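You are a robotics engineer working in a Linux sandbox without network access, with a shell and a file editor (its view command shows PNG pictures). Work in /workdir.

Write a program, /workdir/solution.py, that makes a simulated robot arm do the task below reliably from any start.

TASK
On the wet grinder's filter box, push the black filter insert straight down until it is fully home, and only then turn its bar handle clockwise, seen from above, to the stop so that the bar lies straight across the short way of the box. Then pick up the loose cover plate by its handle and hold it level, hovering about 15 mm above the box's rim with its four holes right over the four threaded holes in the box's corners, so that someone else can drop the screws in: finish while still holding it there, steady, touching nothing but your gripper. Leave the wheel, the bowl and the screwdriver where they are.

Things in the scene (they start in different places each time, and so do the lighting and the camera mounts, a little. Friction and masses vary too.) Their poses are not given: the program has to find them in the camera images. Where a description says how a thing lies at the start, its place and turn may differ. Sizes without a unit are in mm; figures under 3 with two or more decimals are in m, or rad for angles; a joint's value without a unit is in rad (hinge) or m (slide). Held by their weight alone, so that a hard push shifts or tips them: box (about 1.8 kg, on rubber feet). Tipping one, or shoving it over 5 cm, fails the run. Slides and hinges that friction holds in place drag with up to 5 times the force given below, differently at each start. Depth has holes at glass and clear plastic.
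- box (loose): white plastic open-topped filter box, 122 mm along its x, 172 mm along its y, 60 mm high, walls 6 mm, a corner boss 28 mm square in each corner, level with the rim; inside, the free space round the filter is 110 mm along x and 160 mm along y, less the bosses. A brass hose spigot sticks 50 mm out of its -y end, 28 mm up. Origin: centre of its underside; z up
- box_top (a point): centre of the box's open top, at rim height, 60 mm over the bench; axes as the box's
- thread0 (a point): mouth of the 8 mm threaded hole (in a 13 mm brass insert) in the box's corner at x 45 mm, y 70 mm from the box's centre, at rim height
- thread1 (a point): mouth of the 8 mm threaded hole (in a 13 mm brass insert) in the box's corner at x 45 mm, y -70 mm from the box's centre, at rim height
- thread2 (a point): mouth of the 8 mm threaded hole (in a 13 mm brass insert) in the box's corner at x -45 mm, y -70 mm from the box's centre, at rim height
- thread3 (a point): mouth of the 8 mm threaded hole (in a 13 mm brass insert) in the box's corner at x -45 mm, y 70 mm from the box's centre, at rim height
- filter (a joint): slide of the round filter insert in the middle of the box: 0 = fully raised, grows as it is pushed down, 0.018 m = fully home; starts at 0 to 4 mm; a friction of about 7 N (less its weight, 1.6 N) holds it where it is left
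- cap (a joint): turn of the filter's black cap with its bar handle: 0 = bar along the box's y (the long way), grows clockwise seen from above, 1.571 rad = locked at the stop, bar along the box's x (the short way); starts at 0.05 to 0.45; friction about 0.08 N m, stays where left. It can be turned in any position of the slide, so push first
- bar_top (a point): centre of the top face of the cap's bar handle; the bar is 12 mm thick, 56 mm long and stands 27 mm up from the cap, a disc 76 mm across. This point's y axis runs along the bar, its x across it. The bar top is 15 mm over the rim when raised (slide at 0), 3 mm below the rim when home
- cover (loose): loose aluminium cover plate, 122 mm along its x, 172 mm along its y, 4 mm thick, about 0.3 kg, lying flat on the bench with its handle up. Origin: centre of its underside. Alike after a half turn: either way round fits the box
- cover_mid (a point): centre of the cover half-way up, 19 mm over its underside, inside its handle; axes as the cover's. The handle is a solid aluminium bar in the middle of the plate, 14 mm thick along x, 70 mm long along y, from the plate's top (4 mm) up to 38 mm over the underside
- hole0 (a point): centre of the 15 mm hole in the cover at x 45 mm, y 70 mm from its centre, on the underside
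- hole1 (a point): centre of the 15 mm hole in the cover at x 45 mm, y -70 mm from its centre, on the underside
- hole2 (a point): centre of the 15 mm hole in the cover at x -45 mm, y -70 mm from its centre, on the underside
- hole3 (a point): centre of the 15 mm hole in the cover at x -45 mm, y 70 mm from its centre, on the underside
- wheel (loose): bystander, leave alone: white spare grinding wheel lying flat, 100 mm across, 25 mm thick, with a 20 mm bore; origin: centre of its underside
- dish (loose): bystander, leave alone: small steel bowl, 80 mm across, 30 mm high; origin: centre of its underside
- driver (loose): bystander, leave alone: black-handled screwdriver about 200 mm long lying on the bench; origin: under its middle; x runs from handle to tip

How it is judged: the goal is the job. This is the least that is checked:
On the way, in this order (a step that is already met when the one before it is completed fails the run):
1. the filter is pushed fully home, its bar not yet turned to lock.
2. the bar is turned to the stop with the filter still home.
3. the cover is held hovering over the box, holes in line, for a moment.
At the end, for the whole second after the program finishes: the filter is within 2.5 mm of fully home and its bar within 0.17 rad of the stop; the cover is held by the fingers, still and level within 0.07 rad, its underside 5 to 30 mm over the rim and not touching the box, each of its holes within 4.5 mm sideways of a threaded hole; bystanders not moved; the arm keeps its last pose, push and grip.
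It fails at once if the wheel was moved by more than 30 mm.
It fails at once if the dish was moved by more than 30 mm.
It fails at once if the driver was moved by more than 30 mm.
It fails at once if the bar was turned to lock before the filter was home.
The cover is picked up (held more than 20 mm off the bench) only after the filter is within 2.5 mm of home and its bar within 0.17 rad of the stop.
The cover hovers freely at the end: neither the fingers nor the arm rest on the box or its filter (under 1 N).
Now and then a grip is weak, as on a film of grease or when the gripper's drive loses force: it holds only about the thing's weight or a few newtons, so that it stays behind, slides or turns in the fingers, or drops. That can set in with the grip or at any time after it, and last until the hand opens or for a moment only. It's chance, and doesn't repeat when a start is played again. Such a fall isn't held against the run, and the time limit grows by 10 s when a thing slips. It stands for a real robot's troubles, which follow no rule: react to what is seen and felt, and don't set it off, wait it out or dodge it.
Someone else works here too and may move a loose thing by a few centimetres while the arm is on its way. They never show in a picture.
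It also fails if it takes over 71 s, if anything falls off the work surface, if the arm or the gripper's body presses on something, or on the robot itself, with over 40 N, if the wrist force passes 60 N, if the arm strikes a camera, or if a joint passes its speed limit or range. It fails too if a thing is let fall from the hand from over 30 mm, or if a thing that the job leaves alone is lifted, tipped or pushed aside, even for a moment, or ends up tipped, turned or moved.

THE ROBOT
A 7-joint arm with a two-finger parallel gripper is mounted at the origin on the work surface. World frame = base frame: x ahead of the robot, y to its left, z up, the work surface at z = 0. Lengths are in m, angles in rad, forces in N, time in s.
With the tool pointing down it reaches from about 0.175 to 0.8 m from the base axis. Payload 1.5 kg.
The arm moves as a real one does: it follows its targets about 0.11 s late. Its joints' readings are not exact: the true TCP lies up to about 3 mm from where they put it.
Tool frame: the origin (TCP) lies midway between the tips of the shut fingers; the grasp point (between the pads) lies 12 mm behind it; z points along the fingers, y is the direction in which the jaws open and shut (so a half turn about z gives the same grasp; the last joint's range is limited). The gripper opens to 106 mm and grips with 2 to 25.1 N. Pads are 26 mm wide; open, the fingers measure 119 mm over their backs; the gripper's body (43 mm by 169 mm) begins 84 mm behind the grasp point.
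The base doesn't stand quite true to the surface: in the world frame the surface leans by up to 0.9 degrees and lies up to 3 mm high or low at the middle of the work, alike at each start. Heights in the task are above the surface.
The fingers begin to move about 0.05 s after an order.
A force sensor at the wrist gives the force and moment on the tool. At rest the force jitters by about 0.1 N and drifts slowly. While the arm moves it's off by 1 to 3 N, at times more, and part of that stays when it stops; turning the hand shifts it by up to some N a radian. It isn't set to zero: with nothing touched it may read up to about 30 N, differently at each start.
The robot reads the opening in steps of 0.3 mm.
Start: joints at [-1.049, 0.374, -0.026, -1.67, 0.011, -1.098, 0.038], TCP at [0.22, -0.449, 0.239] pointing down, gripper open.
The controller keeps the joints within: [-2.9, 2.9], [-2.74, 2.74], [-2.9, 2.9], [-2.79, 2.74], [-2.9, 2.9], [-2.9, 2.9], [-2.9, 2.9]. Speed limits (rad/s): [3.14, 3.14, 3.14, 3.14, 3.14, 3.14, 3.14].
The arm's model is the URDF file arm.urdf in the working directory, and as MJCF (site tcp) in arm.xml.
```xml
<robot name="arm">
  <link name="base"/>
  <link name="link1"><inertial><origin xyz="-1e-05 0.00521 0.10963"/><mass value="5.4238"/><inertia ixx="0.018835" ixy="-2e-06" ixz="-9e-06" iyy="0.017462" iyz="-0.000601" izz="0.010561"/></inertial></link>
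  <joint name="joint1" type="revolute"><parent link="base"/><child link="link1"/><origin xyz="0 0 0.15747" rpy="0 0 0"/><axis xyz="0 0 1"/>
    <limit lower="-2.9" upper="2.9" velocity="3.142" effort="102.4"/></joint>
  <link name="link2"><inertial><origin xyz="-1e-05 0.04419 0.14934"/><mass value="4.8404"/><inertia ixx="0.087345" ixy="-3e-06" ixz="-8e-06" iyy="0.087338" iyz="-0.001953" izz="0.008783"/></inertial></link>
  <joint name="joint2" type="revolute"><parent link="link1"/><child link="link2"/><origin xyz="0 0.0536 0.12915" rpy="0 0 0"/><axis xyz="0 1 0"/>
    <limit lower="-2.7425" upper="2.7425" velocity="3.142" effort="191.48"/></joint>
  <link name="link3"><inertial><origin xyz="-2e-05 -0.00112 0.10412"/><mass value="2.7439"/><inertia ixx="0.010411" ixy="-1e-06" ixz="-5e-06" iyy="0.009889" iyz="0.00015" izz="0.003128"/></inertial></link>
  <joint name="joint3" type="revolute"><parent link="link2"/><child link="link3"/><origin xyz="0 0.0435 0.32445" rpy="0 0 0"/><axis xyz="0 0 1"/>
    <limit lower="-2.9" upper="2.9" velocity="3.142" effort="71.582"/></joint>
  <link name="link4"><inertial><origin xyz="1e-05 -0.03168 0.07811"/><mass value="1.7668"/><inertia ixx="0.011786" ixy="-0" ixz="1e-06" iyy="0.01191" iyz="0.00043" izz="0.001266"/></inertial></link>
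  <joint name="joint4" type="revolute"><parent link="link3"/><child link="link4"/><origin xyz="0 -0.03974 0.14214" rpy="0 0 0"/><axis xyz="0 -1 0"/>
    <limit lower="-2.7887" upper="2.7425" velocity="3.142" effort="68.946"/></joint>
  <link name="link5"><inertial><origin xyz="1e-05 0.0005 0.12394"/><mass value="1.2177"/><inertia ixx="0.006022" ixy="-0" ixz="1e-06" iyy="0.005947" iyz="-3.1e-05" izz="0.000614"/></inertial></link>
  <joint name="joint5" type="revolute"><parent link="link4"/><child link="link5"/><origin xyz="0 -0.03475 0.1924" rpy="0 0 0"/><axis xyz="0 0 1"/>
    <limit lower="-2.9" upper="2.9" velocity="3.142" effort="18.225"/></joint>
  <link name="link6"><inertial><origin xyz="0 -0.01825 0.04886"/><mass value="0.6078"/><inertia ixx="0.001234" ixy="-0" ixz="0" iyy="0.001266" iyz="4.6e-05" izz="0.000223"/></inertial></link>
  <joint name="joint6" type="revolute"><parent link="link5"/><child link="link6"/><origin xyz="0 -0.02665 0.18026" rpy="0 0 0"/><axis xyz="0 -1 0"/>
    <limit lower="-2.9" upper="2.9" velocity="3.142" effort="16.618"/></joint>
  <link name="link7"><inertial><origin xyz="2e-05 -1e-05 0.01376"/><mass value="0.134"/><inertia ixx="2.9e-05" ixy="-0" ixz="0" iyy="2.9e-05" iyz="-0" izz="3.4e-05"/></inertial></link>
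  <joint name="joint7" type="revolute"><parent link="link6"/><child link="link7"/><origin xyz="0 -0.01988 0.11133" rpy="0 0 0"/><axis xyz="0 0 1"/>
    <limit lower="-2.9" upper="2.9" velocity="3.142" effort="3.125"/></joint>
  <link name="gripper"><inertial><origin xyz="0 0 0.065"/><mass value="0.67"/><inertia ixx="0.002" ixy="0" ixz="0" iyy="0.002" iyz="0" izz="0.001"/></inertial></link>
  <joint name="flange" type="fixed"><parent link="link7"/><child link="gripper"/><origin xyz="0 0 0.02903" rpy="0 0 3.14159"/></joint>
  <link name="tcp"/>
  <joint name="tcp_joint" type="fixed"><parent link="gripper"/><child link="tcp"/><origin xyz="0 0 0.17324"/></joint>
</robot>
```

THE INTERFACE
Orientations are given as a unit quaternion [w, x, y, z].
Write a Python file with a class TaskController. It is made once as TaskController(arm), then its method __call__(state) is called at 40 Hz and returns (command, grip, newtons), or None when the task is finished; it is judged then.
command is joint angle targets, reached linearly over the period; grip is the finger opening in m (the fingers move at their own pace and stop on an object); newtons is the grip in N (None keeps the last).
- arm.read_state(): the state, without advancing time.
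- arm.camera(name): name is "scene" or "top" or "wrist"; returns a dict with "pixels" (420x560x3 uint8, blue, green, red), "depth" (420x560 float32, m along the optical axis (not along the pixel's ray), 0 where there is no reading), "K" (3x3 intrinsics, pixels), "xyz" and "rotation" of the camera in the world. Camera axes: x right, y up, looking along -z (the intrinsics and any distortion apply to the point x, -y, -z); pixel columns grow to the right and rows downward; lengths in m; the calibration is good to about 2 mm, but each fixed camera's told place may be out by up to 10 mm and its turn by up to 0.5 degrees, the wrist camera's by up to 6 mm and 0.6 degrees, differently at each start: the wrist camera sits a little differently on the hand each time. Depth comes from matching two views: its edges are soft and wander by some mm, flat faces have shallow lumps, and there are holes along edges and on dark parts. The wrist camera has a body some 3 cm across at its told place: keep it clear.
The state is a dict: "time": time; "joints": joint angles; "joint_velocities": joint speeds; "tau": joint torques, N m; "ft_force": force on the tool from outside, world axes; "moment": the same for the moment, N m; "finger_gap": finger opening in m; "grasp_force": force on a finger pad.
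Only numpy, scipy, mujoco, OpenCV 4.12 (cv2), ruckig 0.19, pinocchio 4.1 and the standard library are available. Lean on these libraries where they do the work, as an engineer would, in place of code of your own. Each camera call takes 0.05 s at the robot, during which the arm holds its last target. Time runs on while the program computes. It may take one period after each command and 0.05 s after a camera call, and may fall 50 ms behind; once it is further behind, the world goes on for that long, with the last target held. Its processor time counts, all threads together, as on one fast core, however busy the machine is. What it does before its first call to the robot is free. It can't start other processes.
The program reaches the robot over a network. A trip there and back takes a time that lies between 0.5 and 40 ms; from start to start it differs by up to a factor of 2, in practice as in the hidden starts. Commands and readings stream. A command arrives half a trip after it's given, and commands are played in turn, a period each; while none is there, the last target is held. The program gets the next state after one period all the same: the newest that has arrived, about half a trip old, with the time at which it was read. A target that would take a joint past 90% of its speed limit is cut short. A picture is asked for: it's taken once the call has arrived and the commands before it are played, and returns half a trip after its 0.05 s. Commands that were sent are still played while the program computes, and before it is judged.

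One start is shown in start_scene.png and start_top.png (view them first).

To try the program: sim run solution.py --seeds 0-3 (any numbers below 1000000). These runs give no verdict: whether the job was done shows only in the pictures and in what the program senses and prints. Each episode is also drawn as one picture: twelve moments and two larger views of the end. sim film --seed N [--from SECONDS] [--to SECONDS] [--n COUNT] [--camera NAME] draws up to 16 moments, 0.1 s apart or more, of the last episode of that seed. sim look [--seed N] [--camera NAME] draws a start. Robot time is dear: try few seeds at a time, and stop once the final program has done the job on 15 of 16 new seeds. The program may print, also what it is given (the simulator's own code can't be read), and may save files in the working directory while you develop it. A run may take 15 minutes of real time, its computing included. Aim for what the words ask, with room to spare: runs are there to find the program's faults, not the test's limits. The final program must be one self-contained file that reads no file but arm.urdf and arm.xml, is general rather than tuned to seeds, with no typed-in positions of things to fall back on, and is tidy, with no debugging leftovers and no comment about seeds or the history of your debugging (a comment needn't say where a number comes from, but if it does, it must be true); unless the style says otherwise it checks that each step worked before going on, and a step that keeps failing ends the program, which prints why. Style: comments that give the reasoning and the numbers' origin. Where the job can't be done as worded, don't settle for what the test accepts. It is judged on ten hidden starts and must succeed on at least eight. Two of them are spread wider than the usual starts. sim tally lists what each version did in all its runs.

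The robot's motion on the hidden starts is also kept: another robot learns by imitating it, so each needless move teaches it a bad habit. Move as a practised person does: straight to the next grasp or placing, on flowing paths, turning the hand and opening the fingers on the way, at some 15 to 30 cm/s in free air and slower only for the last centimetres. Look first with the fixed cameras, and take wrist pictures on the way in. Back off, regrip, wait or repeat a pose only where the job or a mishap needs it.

View /workdir/start_scene.png

View /workdir/start_top.png

```bash
cd /workdir; ls -la; cat arm.xml; sim --help; sim run --help; sim look --help; nproc
```

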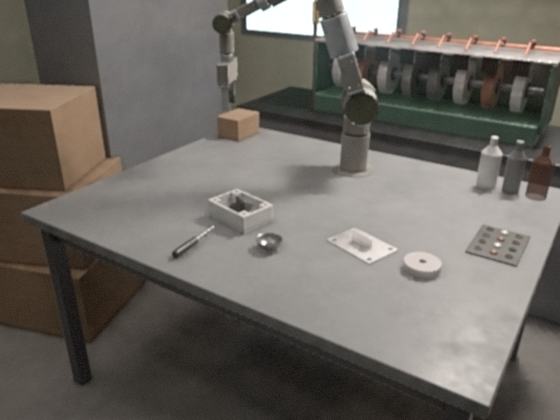

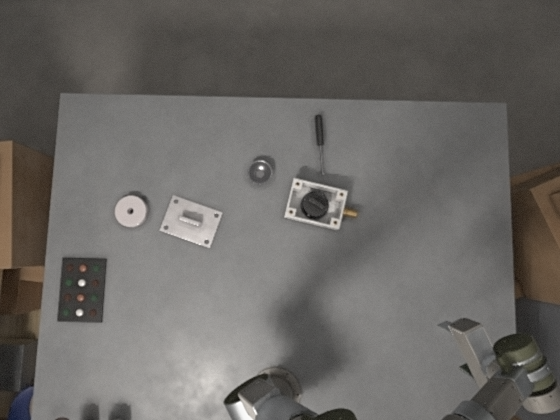

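```text
total 596
drwxr-xr-x  3 agent agent   4096 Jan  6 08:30 .
drwxr-xr-x 23 root  root    4096 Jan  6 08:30 ..
-rw-r--r--  1 agent agent   3473 Jan  1  1970 arm.urdf
-rw-r--r--  1 agent agent   2411 Jan  1  1970 arm.xml
drwxr-xr-x  2 agent agent   4096 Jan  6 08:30 pics
-rw-r--r--  1 agent agent 295772 Jan  1  1970 start_scene.png
-rw-r--r--  1 agent agent 289312 Jan  1  1970 start_top.png
<mujoco model="arm">
  <compiler angle="radian" eulerseq="XYZ"/>
  <worldbody>
    <body name="link1" pos="0 0 0.15747" euler="0 0 0">
      <joint name="joint1" axis="0 0 1" range="-2.9 2.9" armature="1.29"/>
      <inertial pos="-1e-05 0.00521 0.10963" mass="5.4238" fullinertia="0.018835 0.017462 0.010561 -2e-06 -9e-06 -0.000601"/>
      <body name="link2" pos="0 0.0536 0.12915" euler="0 0 0">
        <joint name="joint2" axis="0 1 0" range="-2.7425 2.7425" armature="3.12"/>
        <inertial pos="-1e-05 0.04419 0.14934" mass="4.8404" fullinertia="0.087345 0.087338 0.008783 -3e-06 -8e-06 -0.001953"/>
        <body name="link3" pos="0 0.0435 0.32445" euler="0 0 0">
          <joint name="joint3" axis="0 0 1" range="-2.9 2.9" armature="0.628"/>
          <inertial pos="-2e-05 -0.00112 0.10412" mass="2.7439" fullinertia="0.010411 0.009889 0.003128 -1e-06 -5e-06 0.00015"/>
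          <body name="link4" pos="0 -0.03974 0.14214" euler="0 0 0">
            <joint name="joint4" axis="0 -1 0" range="-2.7887 2.7425" armature="0.602"/>
            <inertial pos="1e-05 -0.03168 0.07811" mass="1.7668" fullinertia="0.011786 0.01191 0.001266 -0 1e-06 0.00043"/>
            <body name="link5" pos="0 -0.03475 0.1924" euler="0 0 0">
              <joint name="joint5" axis="0 0 1" range="-2.9 2.9" armature="0.112"/>
              <inertial pos="1e-05 0.0005 0.12394" mass="1.2177" fullinertia="0.006022 0.005947 0.000614 -0 1e-06 -3.1e-05"/>
              <body name="link6" pos="0 -0.02665 0.18026" euler="0 0 0">
                <joint name="joint6" axis="0 -1 0" range="-2.9 2.9" armature="0.106"/>
                <inertial pos="0 -0.01825 0.04886" mass="0.6078" fullinertia="0.001234 0.001266 0.000223 -0 0 4.6e-05"/>
                <body name="link7" pos="0 -0.01988 0.11133" euler="0 0 0">
                  <joint name="joint7" axis="0 0 1" range="-2.9 2.9" armature="0.00628"/>
                  <inertial pos="2e-05 -1e-05 0.01376" mass="0.134" fullinertia="2.9e-05 2.9e-05 3.4e-05 -0 0 -0"/>
                  <body name="gripper" pos="0 0 0.02903" euler="0 0 3.14159">
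                    <inertial pos="0 0 0.065" mass="0.67" diaginertia="0.002 0.002 0.001"/>
                    <site name="tcp" pos="0 0 0.17324"/>
                  </body>
                </body>
              </body>
            </body>
          </body>
        </body>
      </body>
    </body>
  </worldbody>
</mujoco>usage: sim [-h] {run,look,film,tally} ...

positional arguments:
  {run,look,film,tally}

options:
  -h, --help            show this help message and exit
usage: sim run [-h] [--seeds SEEDS] [--film] program

positional arguments:
  program

options:
  -h, --help     show this help message and exit
  --seeds SEEDS
  --film
usage: sim look [-h] [--seed SEED] [--camera CAMERA]

options:
  -h, --help       show this help message and exit
  --seed SEED
  --camera CAMERA
4
```

```bash
cd /workdir; mkdir -p dev; cat > dev/grab.py <<'E'
import numpy as np, pickle, time, os
class TaskController:
    def __init__(s, arm):
        s.arm=arm
    def __call__(s, st):
        d={n:s.arm.camera(n) for n in ("top","scene","wrist")}
        d['st']=st
        print(st)
        for n in ("top","scene","wrist"):
            print(n,{k:v for k,v in d[n].items() if k not in('pixels','depth')})
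        i=0
        while os.path.exists(f'/workdir/dev/g{i}.pkl'): i+=1
        pickle.dump(d,open(f'/workdir/dev/g{i}.pkl','wb'))
        return None
E
time sim run dev/grab.py --seeds 0-5; ls dev pics; sim look --seed 1 --camera wrist
```

```text
seed 0: ran (1.57 s)
  peaks (forces smoothed over 0.04 s; joint_speed as a share of its limit): {'wrist_N': 0.08, 'joint_speed': 0.0}
  printed:
    {'time': 0.0, 'joints': array([-1.04859504,  0.37382411, -0.02530154, -1.67684997,  0.01269214,
           -1.09865743,  0.03780471]), 'joint_velocities': array([-0.00461501, -0.00151942, -0.00416724, -0.00069923,  0.00027377,
            0.00424139,  0.00059912]), 'tau': array([-1.08470138e-01, -2.53967646e+01, -1.56880061e+00,  9.31995908e+00,
           -6.43294431e-01,  6.80426660e-02,  1.66007869e-02]), 'ft_force': array([  6.00142932,  11.74111477, -19.67953094]), 'moment': array([ 0.35529034, -0.0202305 ,  0.09285074]), 'grasp_force': 0.0, 'finger_gap': 0.10586400000000001}
    top {'K': array([[373.24808316,   0.        , 275.81187553],
           [  0.        , 373.24808316, 210.18705054],
           [  0.        ,   0.        ,   1.        ]]), 'xyz': array([ 0.45640509, -0.00859555,  1.21175472]), 'rotation': array([-0.70245065, -0.03812162,  0.03102885,  0.71003313])}
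    scene {'K': array([[526.15274088,   0.        , 275.52642905],
           [  0.        , 526.15274088, 206.75173187],
           [  0.        ,   0.        ,   1.        ]]), 'xyz': array([1.77839428, 0.81135888, 0.7899557 ]), 'rotation': array([0.3960436 , 0.26012931, 0.46008493, 0.75086888])}
    wrist {'K': array([[412.56120854,   0.        , 275.69579381],
           [  0.        , 412.56120854, 205.08317306],
           [  0.        ,   0.        ,   1.        ]]), 'xyz': array([ 0.23672238, -0.52769222,  0.38785886]), 'rotation': array([-0.22267352,  0.03282246, -0.14676841,  0.96322283])}
seed 1: ran (1.57 s)
  peaks (forces smoothed over 0.04 s; joint_speed as a share of its limit): {'wrist_N': 0.08, 'joint_speed': 0.0}
  printed:
    {'time': 0.0, 'joints': array([-1.04859376,  0.37382528, -0.02530333, -1.67685125,  0.01269251,
           -1.09865403,  0.03780217]), 'joint_velocities': array([-0.00419727, -0.00045849,  0.00128309,  0.00177214,  0.00063237,
            0.00207295,  0.00141756]), 'tau': array([-1.06048231e-01, -2.53787433e+01, -1.56013712e+00,  9.34141140e+00,
           -6.27241297e-01,  7.49641031e-02,  1.63186220e-02]), 'ft_force': array([  1.80546061, -11.04601004,  -5.07066328]), 'moment': array([ 0.0308803 , -0.00978612,  0.00313795]), 'grasp_force': 0.0, 'finger_gap': 0.10586400000000001}
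    top {'K': array([[373.24808316,   0.        , 275.81187553],
           [  0.        , 373.24808316, 210.18705054],
           [  0.        ,   0.        ,   1.        ]]), 'xyz': array([0.43409793, 0.00326496, 1.2299664 ]), 'rotation': array([-0.69861364, -0.04390368,  0.03206643,  0.71343058])}
    scene {'K': array([[526.15274088,   0.        , 275.52642905],
           [  0.        , 526.15274088, 206.75173187],
           [  0.        ,   0.        ,   1.        ]]), 'xyz': array([1.78257567, 0.79163435, 0.74746927]), 'rotation': array([0.40068477, 0.26457291, 0.46270462, 0.745223  ])}
    wrist {'K': array([[412.56120854,   0.        , 275.69579381],
           [  0.        , 412.56120854, 205.08317306],
           [  0.        ,   0.        ,   1.        ]]), 'xyz': array([ 0.23672615, -0.52769069,  0.38785616]), 'rotation': array([-0.22267352,  0.03282246, -0.14676841,  0.96322283])}
seed 2: ran (1.57 s)
  peaks (forces smoothed over 0.04 s; joint_speed as a share of its limit): {'wrist_N': 0.08, 'joint_speed': 0.0}
  printed:
    {'time': 0.0, 'joints': array([-1.04859203,  0.37382533, -0.0253025 , -1.67685009,  0.01269111,
           -1.098653  ,  0.03780303]), 'joint_velocities': array([ 2.25579986e-05,  6.81315393e-04, -8.93260007e-05, -2.78189519e-03,
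            2.79709431e-04,  6.15301694e-04,  5.34492516e-04]), 'tau': array([-1.08795249e-01, -2.53952848e+01, -1.58707136e+00,  9.31976251e+00,
           -6.38357307e-01,  6.92657452e-02, -2.89208519e-03]), 'ft_force': array([ -0.44686636,  -4.33019034, -16.84928437]), 'moment': array([ 0.12834659, -0.23713718,  0.05521652]), 'grasp_force': 0.0, 'finger_gap': 0.10586400000000001}
    top {'K': array([[373.24808316,   0.        , 275.81187553],
           [  0.        , 373.24808316, 210.18705054],
           [  0.        ,   0.        ,   1.        ]]), 'xyz': array([0.44911324, 0.01818668, 1.23980796]), 'rotation': array([ 0.71130503,  0.03268102, -0.04129518, -0.70090785])}
    scene {'K': array([[526.15274088,   0.        , 275.52642905],
           [  0.        , 526.15274088, 206.75173187],
           [  0.        ,   0.        ,   1.        ]]), 'xyz': array([1.79627352, 0.8209627 , 0.77173063]), 'rotation': array([0.40370262, 0.24982605, 0.4676972 , 0.74556721])}
    wrist {'K': array([[412.56120854,   0.        , 275.69579381],
           [  0.        , 412.56120854, 205.08317306],
           [  0.        ,   0.        ,   1.        ]]), 'xyz': array([ 0.23673767, -0.52768698,  0.38784957]), 'rotation': array([-0.22267352,  0.03282246, -0.14676841,  0.96322283])}
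seed 3: ran (1.57 s)
  peaks (forces smoothed over 0.04 s; joint_speed as a share of its limit): {'wrist_N': 0.08, 'joint_speed': 0.0}
  printed:
    {'time': 0.0, 'joints': array([-1.04859327,  0.3738251 , -0.02530379, -1.67685024,  0.01269423,
           -1.09865471,  0.03780343]), 'joint_velocities': array([-0.00146863,  0.00124513, -0.00236509, -0.00211675, -0.00110433,
           -0.00183369,  0.00016195]), 'tau': array([-9.04989448e-02, -2.53875891e+01, -1.57766265e+00,  9.30330452e+00,
           -6.38825828e-01,  7.97257529e-02,  2.00797418e-02]), 'ft_force': array([ 5.49713734, -0.10845917,  0.3446913 ]), 'moment': array([-0.00827348, -0.0772088 ,  0.03421411]), 'grasp_force': 0.0, 'finger_gap': 0.10586400000000001}
    top {'K': array([[373.24808316,   0.        , 275.81187553],
           [  0.        , 373.24808316, 210.18705054],
           [  0.        ,   0.        ,   1.        ]]), 'xyz': array([0.46167682, 0.0016385 , 1.23956929]), 'rotation': array([ 0.71459355,  0.03258278, -0.01890288, -0.69852495])}
    scene {'K': array([[526.15274088,   0.        , 275.52642905],
           [  0.        , 526.15274088, 206.75173187],
           [  0.        ,   0.        ,   1.        ]]), 'xyz': array([1.7968108 , 0.80640723, 0.77311187]), 'rotation': array([0.4008323 , 0.25372493, 0.46557621, 0.7471251 ])}
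    wrist {'K': array([[412.56120854,   0.        , 275.69579381],
           [  0.        , 412.56120854, 205.08317306],
           [  0.        ,   0.        ,   1.        ]]), 'xyz': array([ 0.23672777, -0.52769173,  0.38785758]), 'rotation': array([-0.22267352,  0.03282246, -0.14676841,  0.96322283])}
seed 4: ran (1.57 s)
  peaks (forces smoothed over 0.04 s; joint_speed as a share of its limit): {'wrist_N': 0.08, 'joint_speed': 0.0}
  printed:
    {'time': 0.0, 'joints': array([-1.04859346,  0.37382534, -0.02530287, -1.67684921,  0.01269277,
           -1.09865479,  0.03780065]), 'joint_velocities': array([-2.58422738e-03, -1.60489756e-03, -3.11283383e-03, -2.54872509e-05,
           -8.67910165e-06, -6.67743444e-04,  1.54543003e-04]), 'tau': array([-1.02327997e-01, -2.54098695e+01, -1.58424821e+00,  9.32306740e+00,
           -6.47023935e-01,  9.29904039e-02, -7.25773991e-03]), 'ft_force': array([-13.58320274,  -1.05751522,  -4.15386973]), 'moment': array([-0.03957145,  0.358439  ,  0.10655979]), 'grasp_force': 0.0, 'finger_gap': 0.10586400000000001}
    top {'K': array([[373.24808316,   0.        , 275.81187553],
           [  0.        , 373.24808316, 210.18705054],
           [  0.        ,   0.        ,   1.        ]]), 'xyz': array([ 0.43598681, -0.01043774,  1.23142335]), 'rotation': array([ 0.7086561 ,  0.04888689, -0.02912636, -0.70325547])}
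    scene {'K': array([[526.15274088,   0.        , 275.52642905],
           [  0.        , 526.15274088, 206.75173187],
           [  0.        ,   0.        ,   1.        ]]), 'xyz': array([1.79398079, 0.83023806, 0.77649298]), 'rotation': array([0.40208486, 0.25992864, 0.46967593, 0.74173404])}
    wrist {'K': array([[412.56120854,   0.        , 275.69579381],
           [  0.        , 412.56120854, 205.08317306],
           [  0.        ,   0.        ,   1.        ]]), 'xyz': array([ 0.23672348, -0.52769071,  0.38785645]), 'rotation': array([-0.22267352,  0.03282246, -0.14676841,  0.96322283])}
seed 5: ran (1.56 s)
  peaks (forces smoothed over 0.04 s; joint_speed as a share of its limit): {'wrist_N': 0.08, 'joint_speed': 0.0}
  printed:
    {'time': 0.0, 'joints': array([-1.04859318,  0.37382398, -0.0253032 , -1.67685219,  0.01269302,
           -1.09865641,  0.03780026]), 'joint_velocities': array([-0.00315946, -0.00286861, -0.00093261, -0.00074377,  0.00015489,
           -0.00369852, -0.00150176]), 'tau': array([-9.48113632e-02, -2.54142466e+01, -1.56773142e+00,  9.29500942e+00,
           -6.50275919e-01,  6.47901876e-02,  2.39550020e-02]), 'ft_force': array([  2.77259696, -13.84113368,  -2.67532492]), 'moment': array([-0.94310206, -0.11310836, -0.36556771]), 'grasp_force': 0.0, 'finger_gap': 0.10586400000000001}
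    top {'K': array([[373.24808316,   0.        , 275.81187553],
           [  0.        , 373.24808316, 210.18705054],
           [  0.        ,   0.        ,   1.        ]]), 'xyz': array([0.44605136, 0.01391935, 1.22048846]), 'rotation': array([-0.69974795, -0.03115018,  0.03535412,  0.71283418])}
    scene {'K': array([[526.15274088,   0.        , 275.52642905],
           [  0.        , 526.15274088, 206.75173187],
           [  0.        ,   0.        ,   1.        ]]), 'xyz': array([1.78650627, 0.80187791, 0.77398129]), 'rotation': array([0.38564685, 0.26233182, 0.46575984, 0.75201483])}
    wrist {'K': array([[412.56120854,   0.        , 275.69579381],
           [  0.        , 412.56120854, 205.08317306],
           [  0.        ,   0.        ,   1.        ]]), 'xyz': array([ 0.23673643, -0.52768639,  0.38785069]), 'rotation': array([-0.22267429,  0.03282255, -0.14677062,  0.96322231])}
6 run
dev:
g0.pkl
g1.pkl
g2.pkl
g3.pkl
g4.pkl
g5.pkl
grab.py

pics:
picture: /workdir/pics/look_1.png

real	0m6.458s
user	0m0.020s
sys	0m0.008s
```

```bash
cd /workdir; cat > dev/v.py <<'E'
import pickle,cv2,numpy as np
from scipy.spatial.transform import Rotation as Ro
def cloud(c):
    K=c['K'];d=c['depth'];v,u=np.mgrid[:420,:560]
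    p=np.stack([(u-K[0,2])/K[0,0]*d,-(v-K[1,2])/K[1,1]*d,-d],-1)
    R=Ro.from_quat(np.roll(c['rotation'],-1)).as_matrix()
    return p@R.T+c['xyz']
if __name__=='__main__':
  rows=[]
  for i in range(6):
    d=pickle.load(open(f'dev/g{i}.pkl','rb'));c=d['top']
    P=cloud(c);h=np.clip((P[...,2]+.02)/.1*255,0,255).astype(np.uint8);h=cv2.applyColorMap(h,cv2.COLORMAP_TURBO);h[c['depth']==0]=0
    rows.append(np.hstack([c['pixels'],h]))
  cv2.imwrite('dev/a.png',np.hstack([np.vstack(rows[:3]),np.vstack(rows[3:])]))
E
python3 dev/v.py; python3 -c "
import mujoco,numpy as np,pickle
from scipy.spatial.transform import Rotation as Ro
m=mujoco.MjModel.from_xml_path('arm.xml');D=mujoco.MjData(m)
d=pickle.load(open('dev/g0.pkl','rb'));D.qpos[:]=d['st']['joints'];mujoco.mj_kinematics(m,D)
R=D.site_xmat[0].reshape(3,3);p=D.site_xpos[0];print(p,R)
c=d['wrist'];print(R.T@(c['xyz']-p), R.T@Ro.from_quat(np.roll(c['rotation'],-1)).as_matrix())
"
```

View /workdir/dev/a.png

View /workdir/pics/look_1.png

```text
[ 0.21886997 -0.44557222  0.23598662] [[ 0.43944978 -0.89826532 -0.00181788]
 [-0.89823434 -0.43945013  0.00765855]
 [-0.00767828 -0.00173266 -0.99996902]]
[ 0.08044405  0.01978324 -0.15252763] [[-9.39328220e-04  9.57020839e-01  2.90017639e-01]
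 [ 9.99999476e-01  7.80991772e-04  6.61691914e-04]
 [ 4.06751560e-04  2.90018109e-01 -9.57021071e-01]]
```

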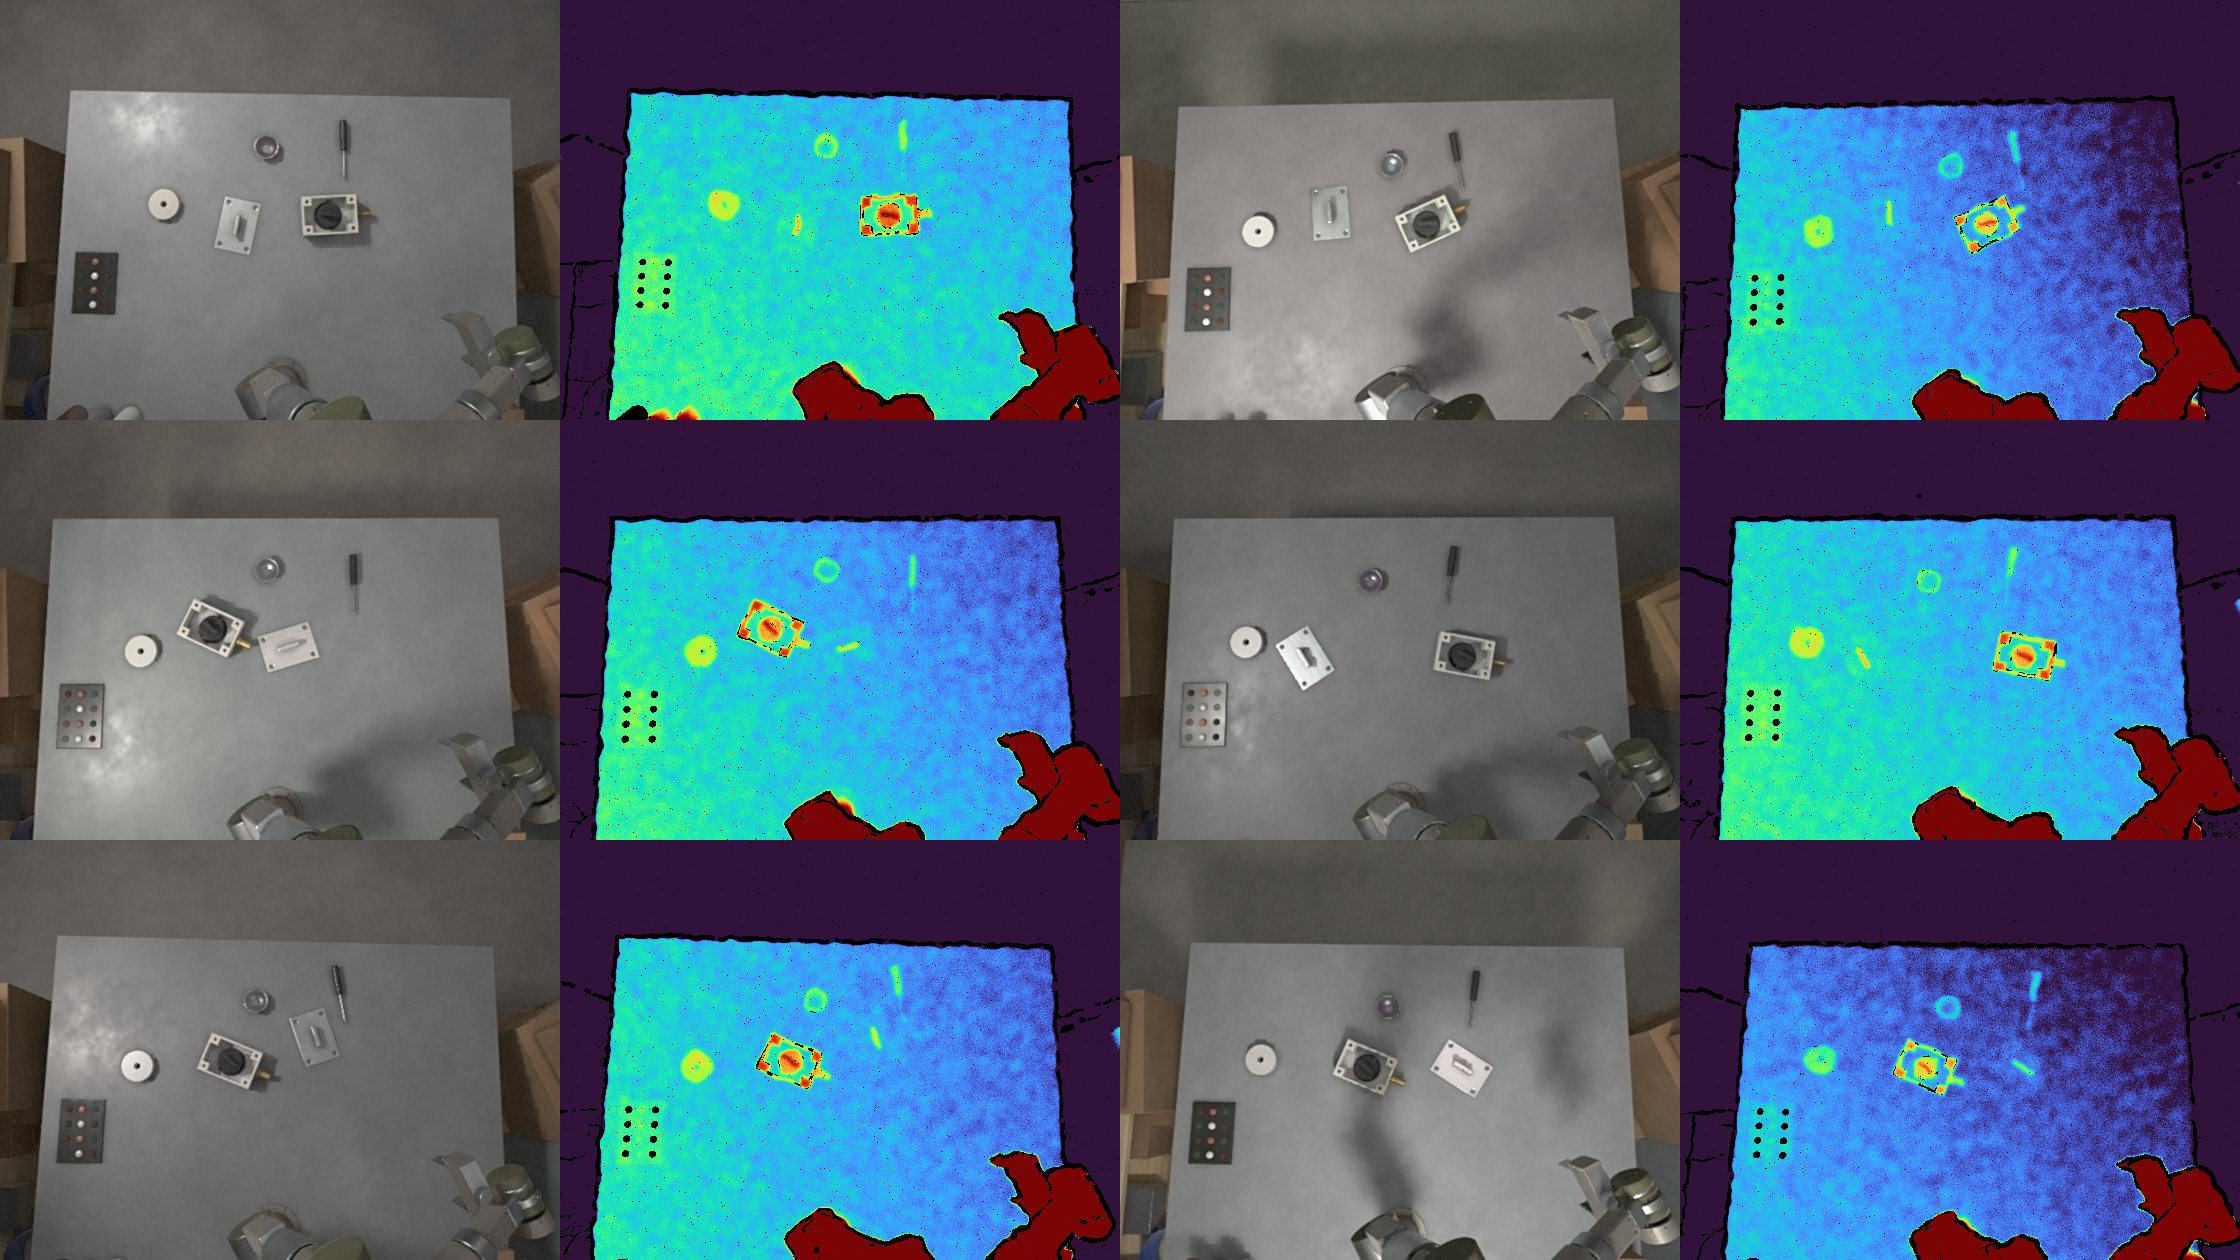

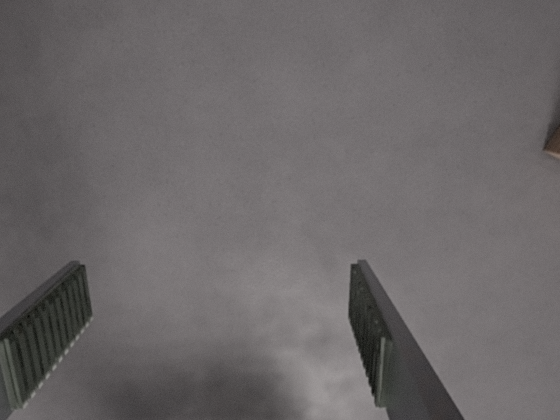

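```bash
cd /workdir; cat > dev/v2.py <<'E'
import pickle,cv2,numpy as np
rows=[]
for i in range(6):
    c=pickle.load(open(f'dev/g{i}.pkl','rb'))['wrist']
    h=cv2.applyColorMap(np.clip((c['depth']-.1)/.1*255,0,255).astype(np.uint8),cv2.COLORMAP_TURBO);h[c['depth']==0]=0
    p=np.clip((c['pixels']/255.)**.6*300,0,255).astype(np.uint8)
    rows.append(np.hstack([p[230:,0:130],p[230:,320:470],h[230:,0:130],h[230:,320:470]]))
cv2.imwrite('dev/a.png',cv2.resize(np.hstack([np.vstack(rows[:3]),np.vstack(rows[3:])]),None,fx=2,fy=2,interpolation=cv2.INTER_CUBIC))
c=pickle.load(open(f'dev/g0.pkl','rb'))['wrist'];p=np.clip((c['pixels']/255.)**.6*300,0,255).astype(np.uint8)
cv2.imwrite('dev/b.png',cv2.resize(np.hstack([p[240:,0:130],p[240:,330:470]]),None,fx=6,fy=6,interpolation=cv2.INTER_CUBIC))
E
python3 dev/v2.py
```

View /workdir/dev/a.png

View /workdir/dev/b.png

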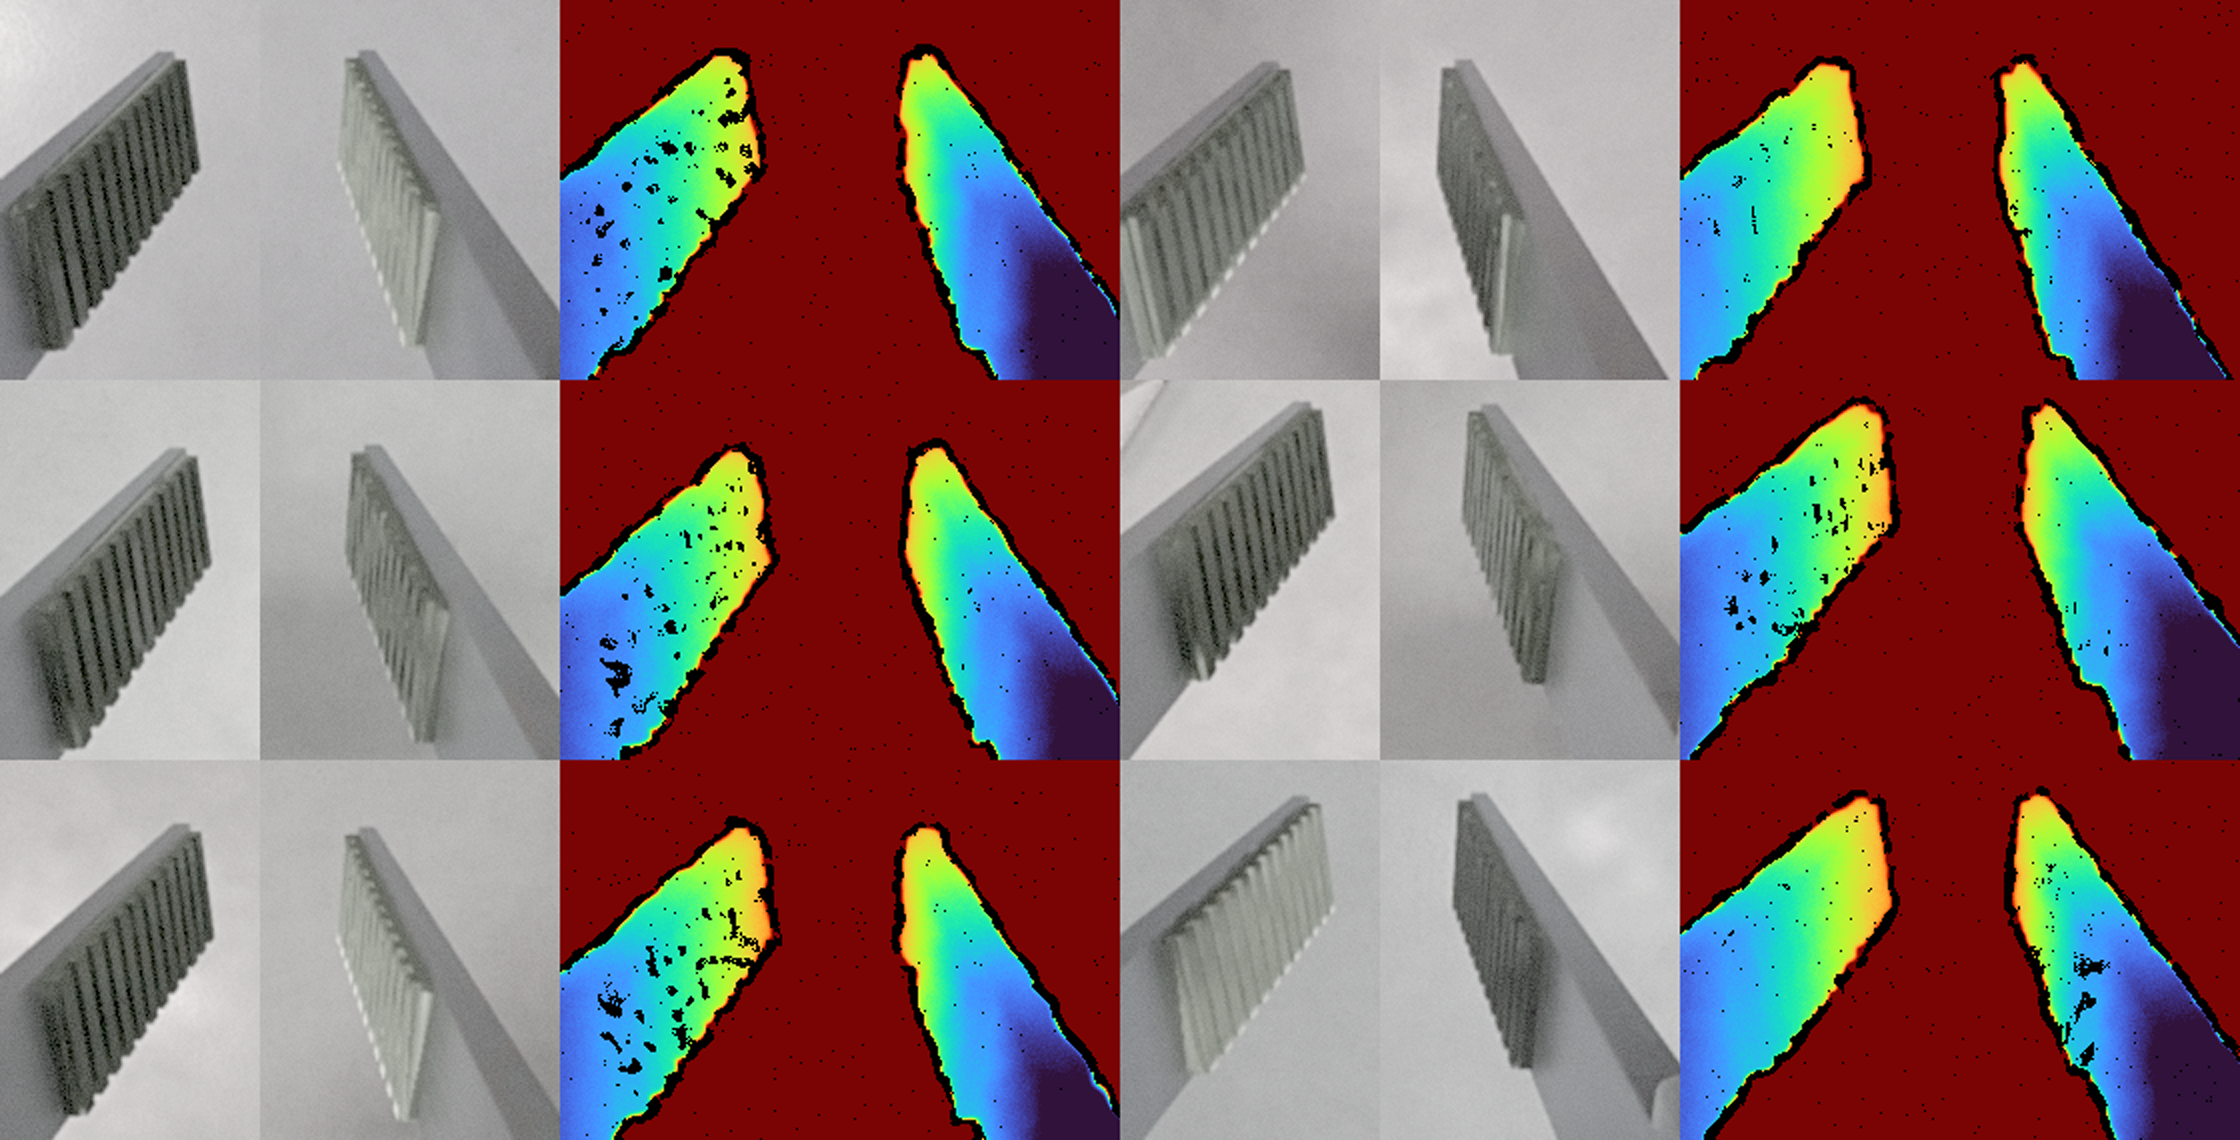

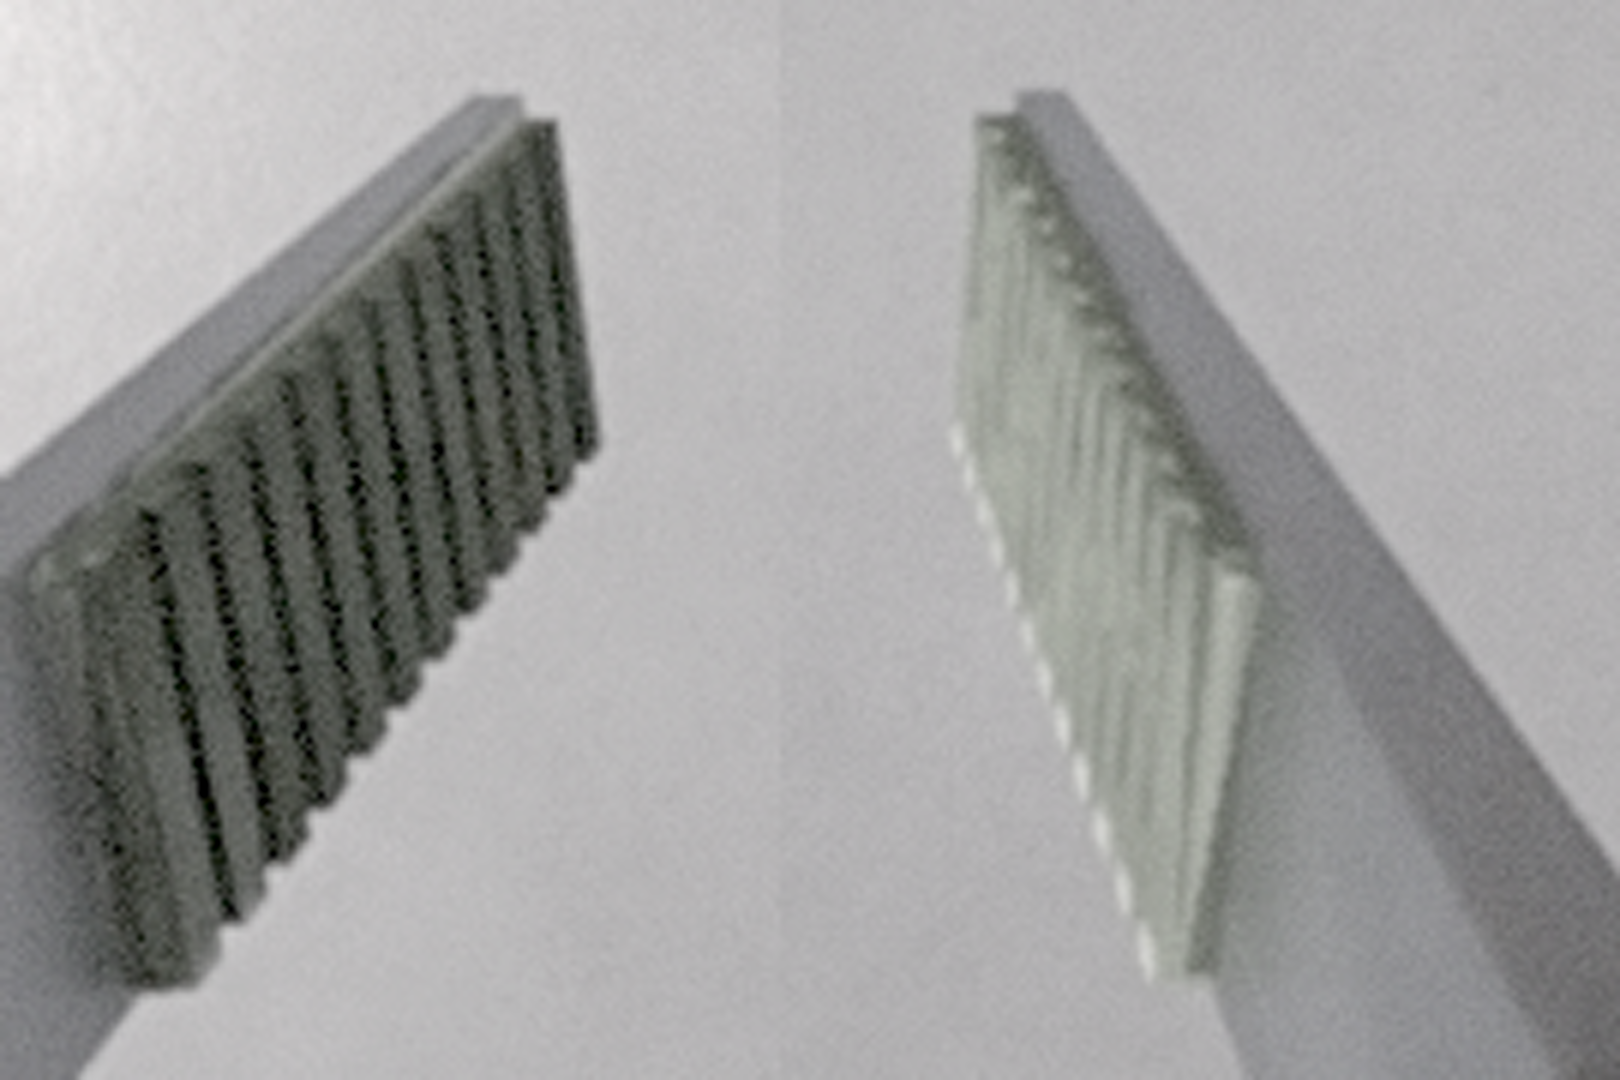

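```bash
cd /workdir; cat > dev/v3.py <<'E'
import pickle,cv2,numpy as np,sys
sys.path.insert(0,'dev')
from v import cloud
rows=[]
for i in range(6):
    c=pickle.load(open(f'dev/g{i}.pkl','rb'))['top'];P=cloud(c)
    ok=(c['depth']>0)&(abs(P[...,2])<.05)&(P[...,0]>.15)&(P[...,0]<.8)&(abs(P[...,1])<.55)
    p=P[ok];A=np.c_[p[:,:2],np.ones(len(p))];k=np.ones(len(p),bool)
    for t in(.02,.01,.006,.006):
        w=np.linalg.lstsq(A[k],p[k,2],rcond=None)[0];k=abs(A@w-p[:,2])<t
    print(w,np.std((A@w-p[:,2])[k]))
    H=P[...,2]-P[...,:2]@w[:2]-w[2]
    h=cv2.applyColorMap(np.clip((H+.01)/.08*255,0,255).astype(np.uint8),cv2.COLORMAP_TURBO);h[c['depth']==0]=0
    rows.append(np.hstack([c['pixels'][110:280,110:400],h[110:280,110:400]]))
cv2.imwrite('dev/a.png',cv2.resize(np.hstack([np.vstack(rows[:3]),np.vstack(rows[3:])]),None,fx=1.8,fy=1.8,interpolation=cv2.INTER_CUBIC))
E
python3 dev/v3.py
```

View /workdir/dev/a.png

```text
[-0.0094975   0.00645958  0.01363509] 0.002709800147670111
[-0.00975189  0.01452186  0.00834052] 0.0026684295320818768
[-0.00448146  0.01403092  0.00463267] 0.0027074577396887602
[-0.00922438  0.02011861  0.0007661 ] 0.0026782061584626066
[-0.00931138  0.01288555  0.00997687] 0.0026627940064324358
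[-0.01101764  0.01268606 -0.00325061] 0.002722547218443228
```

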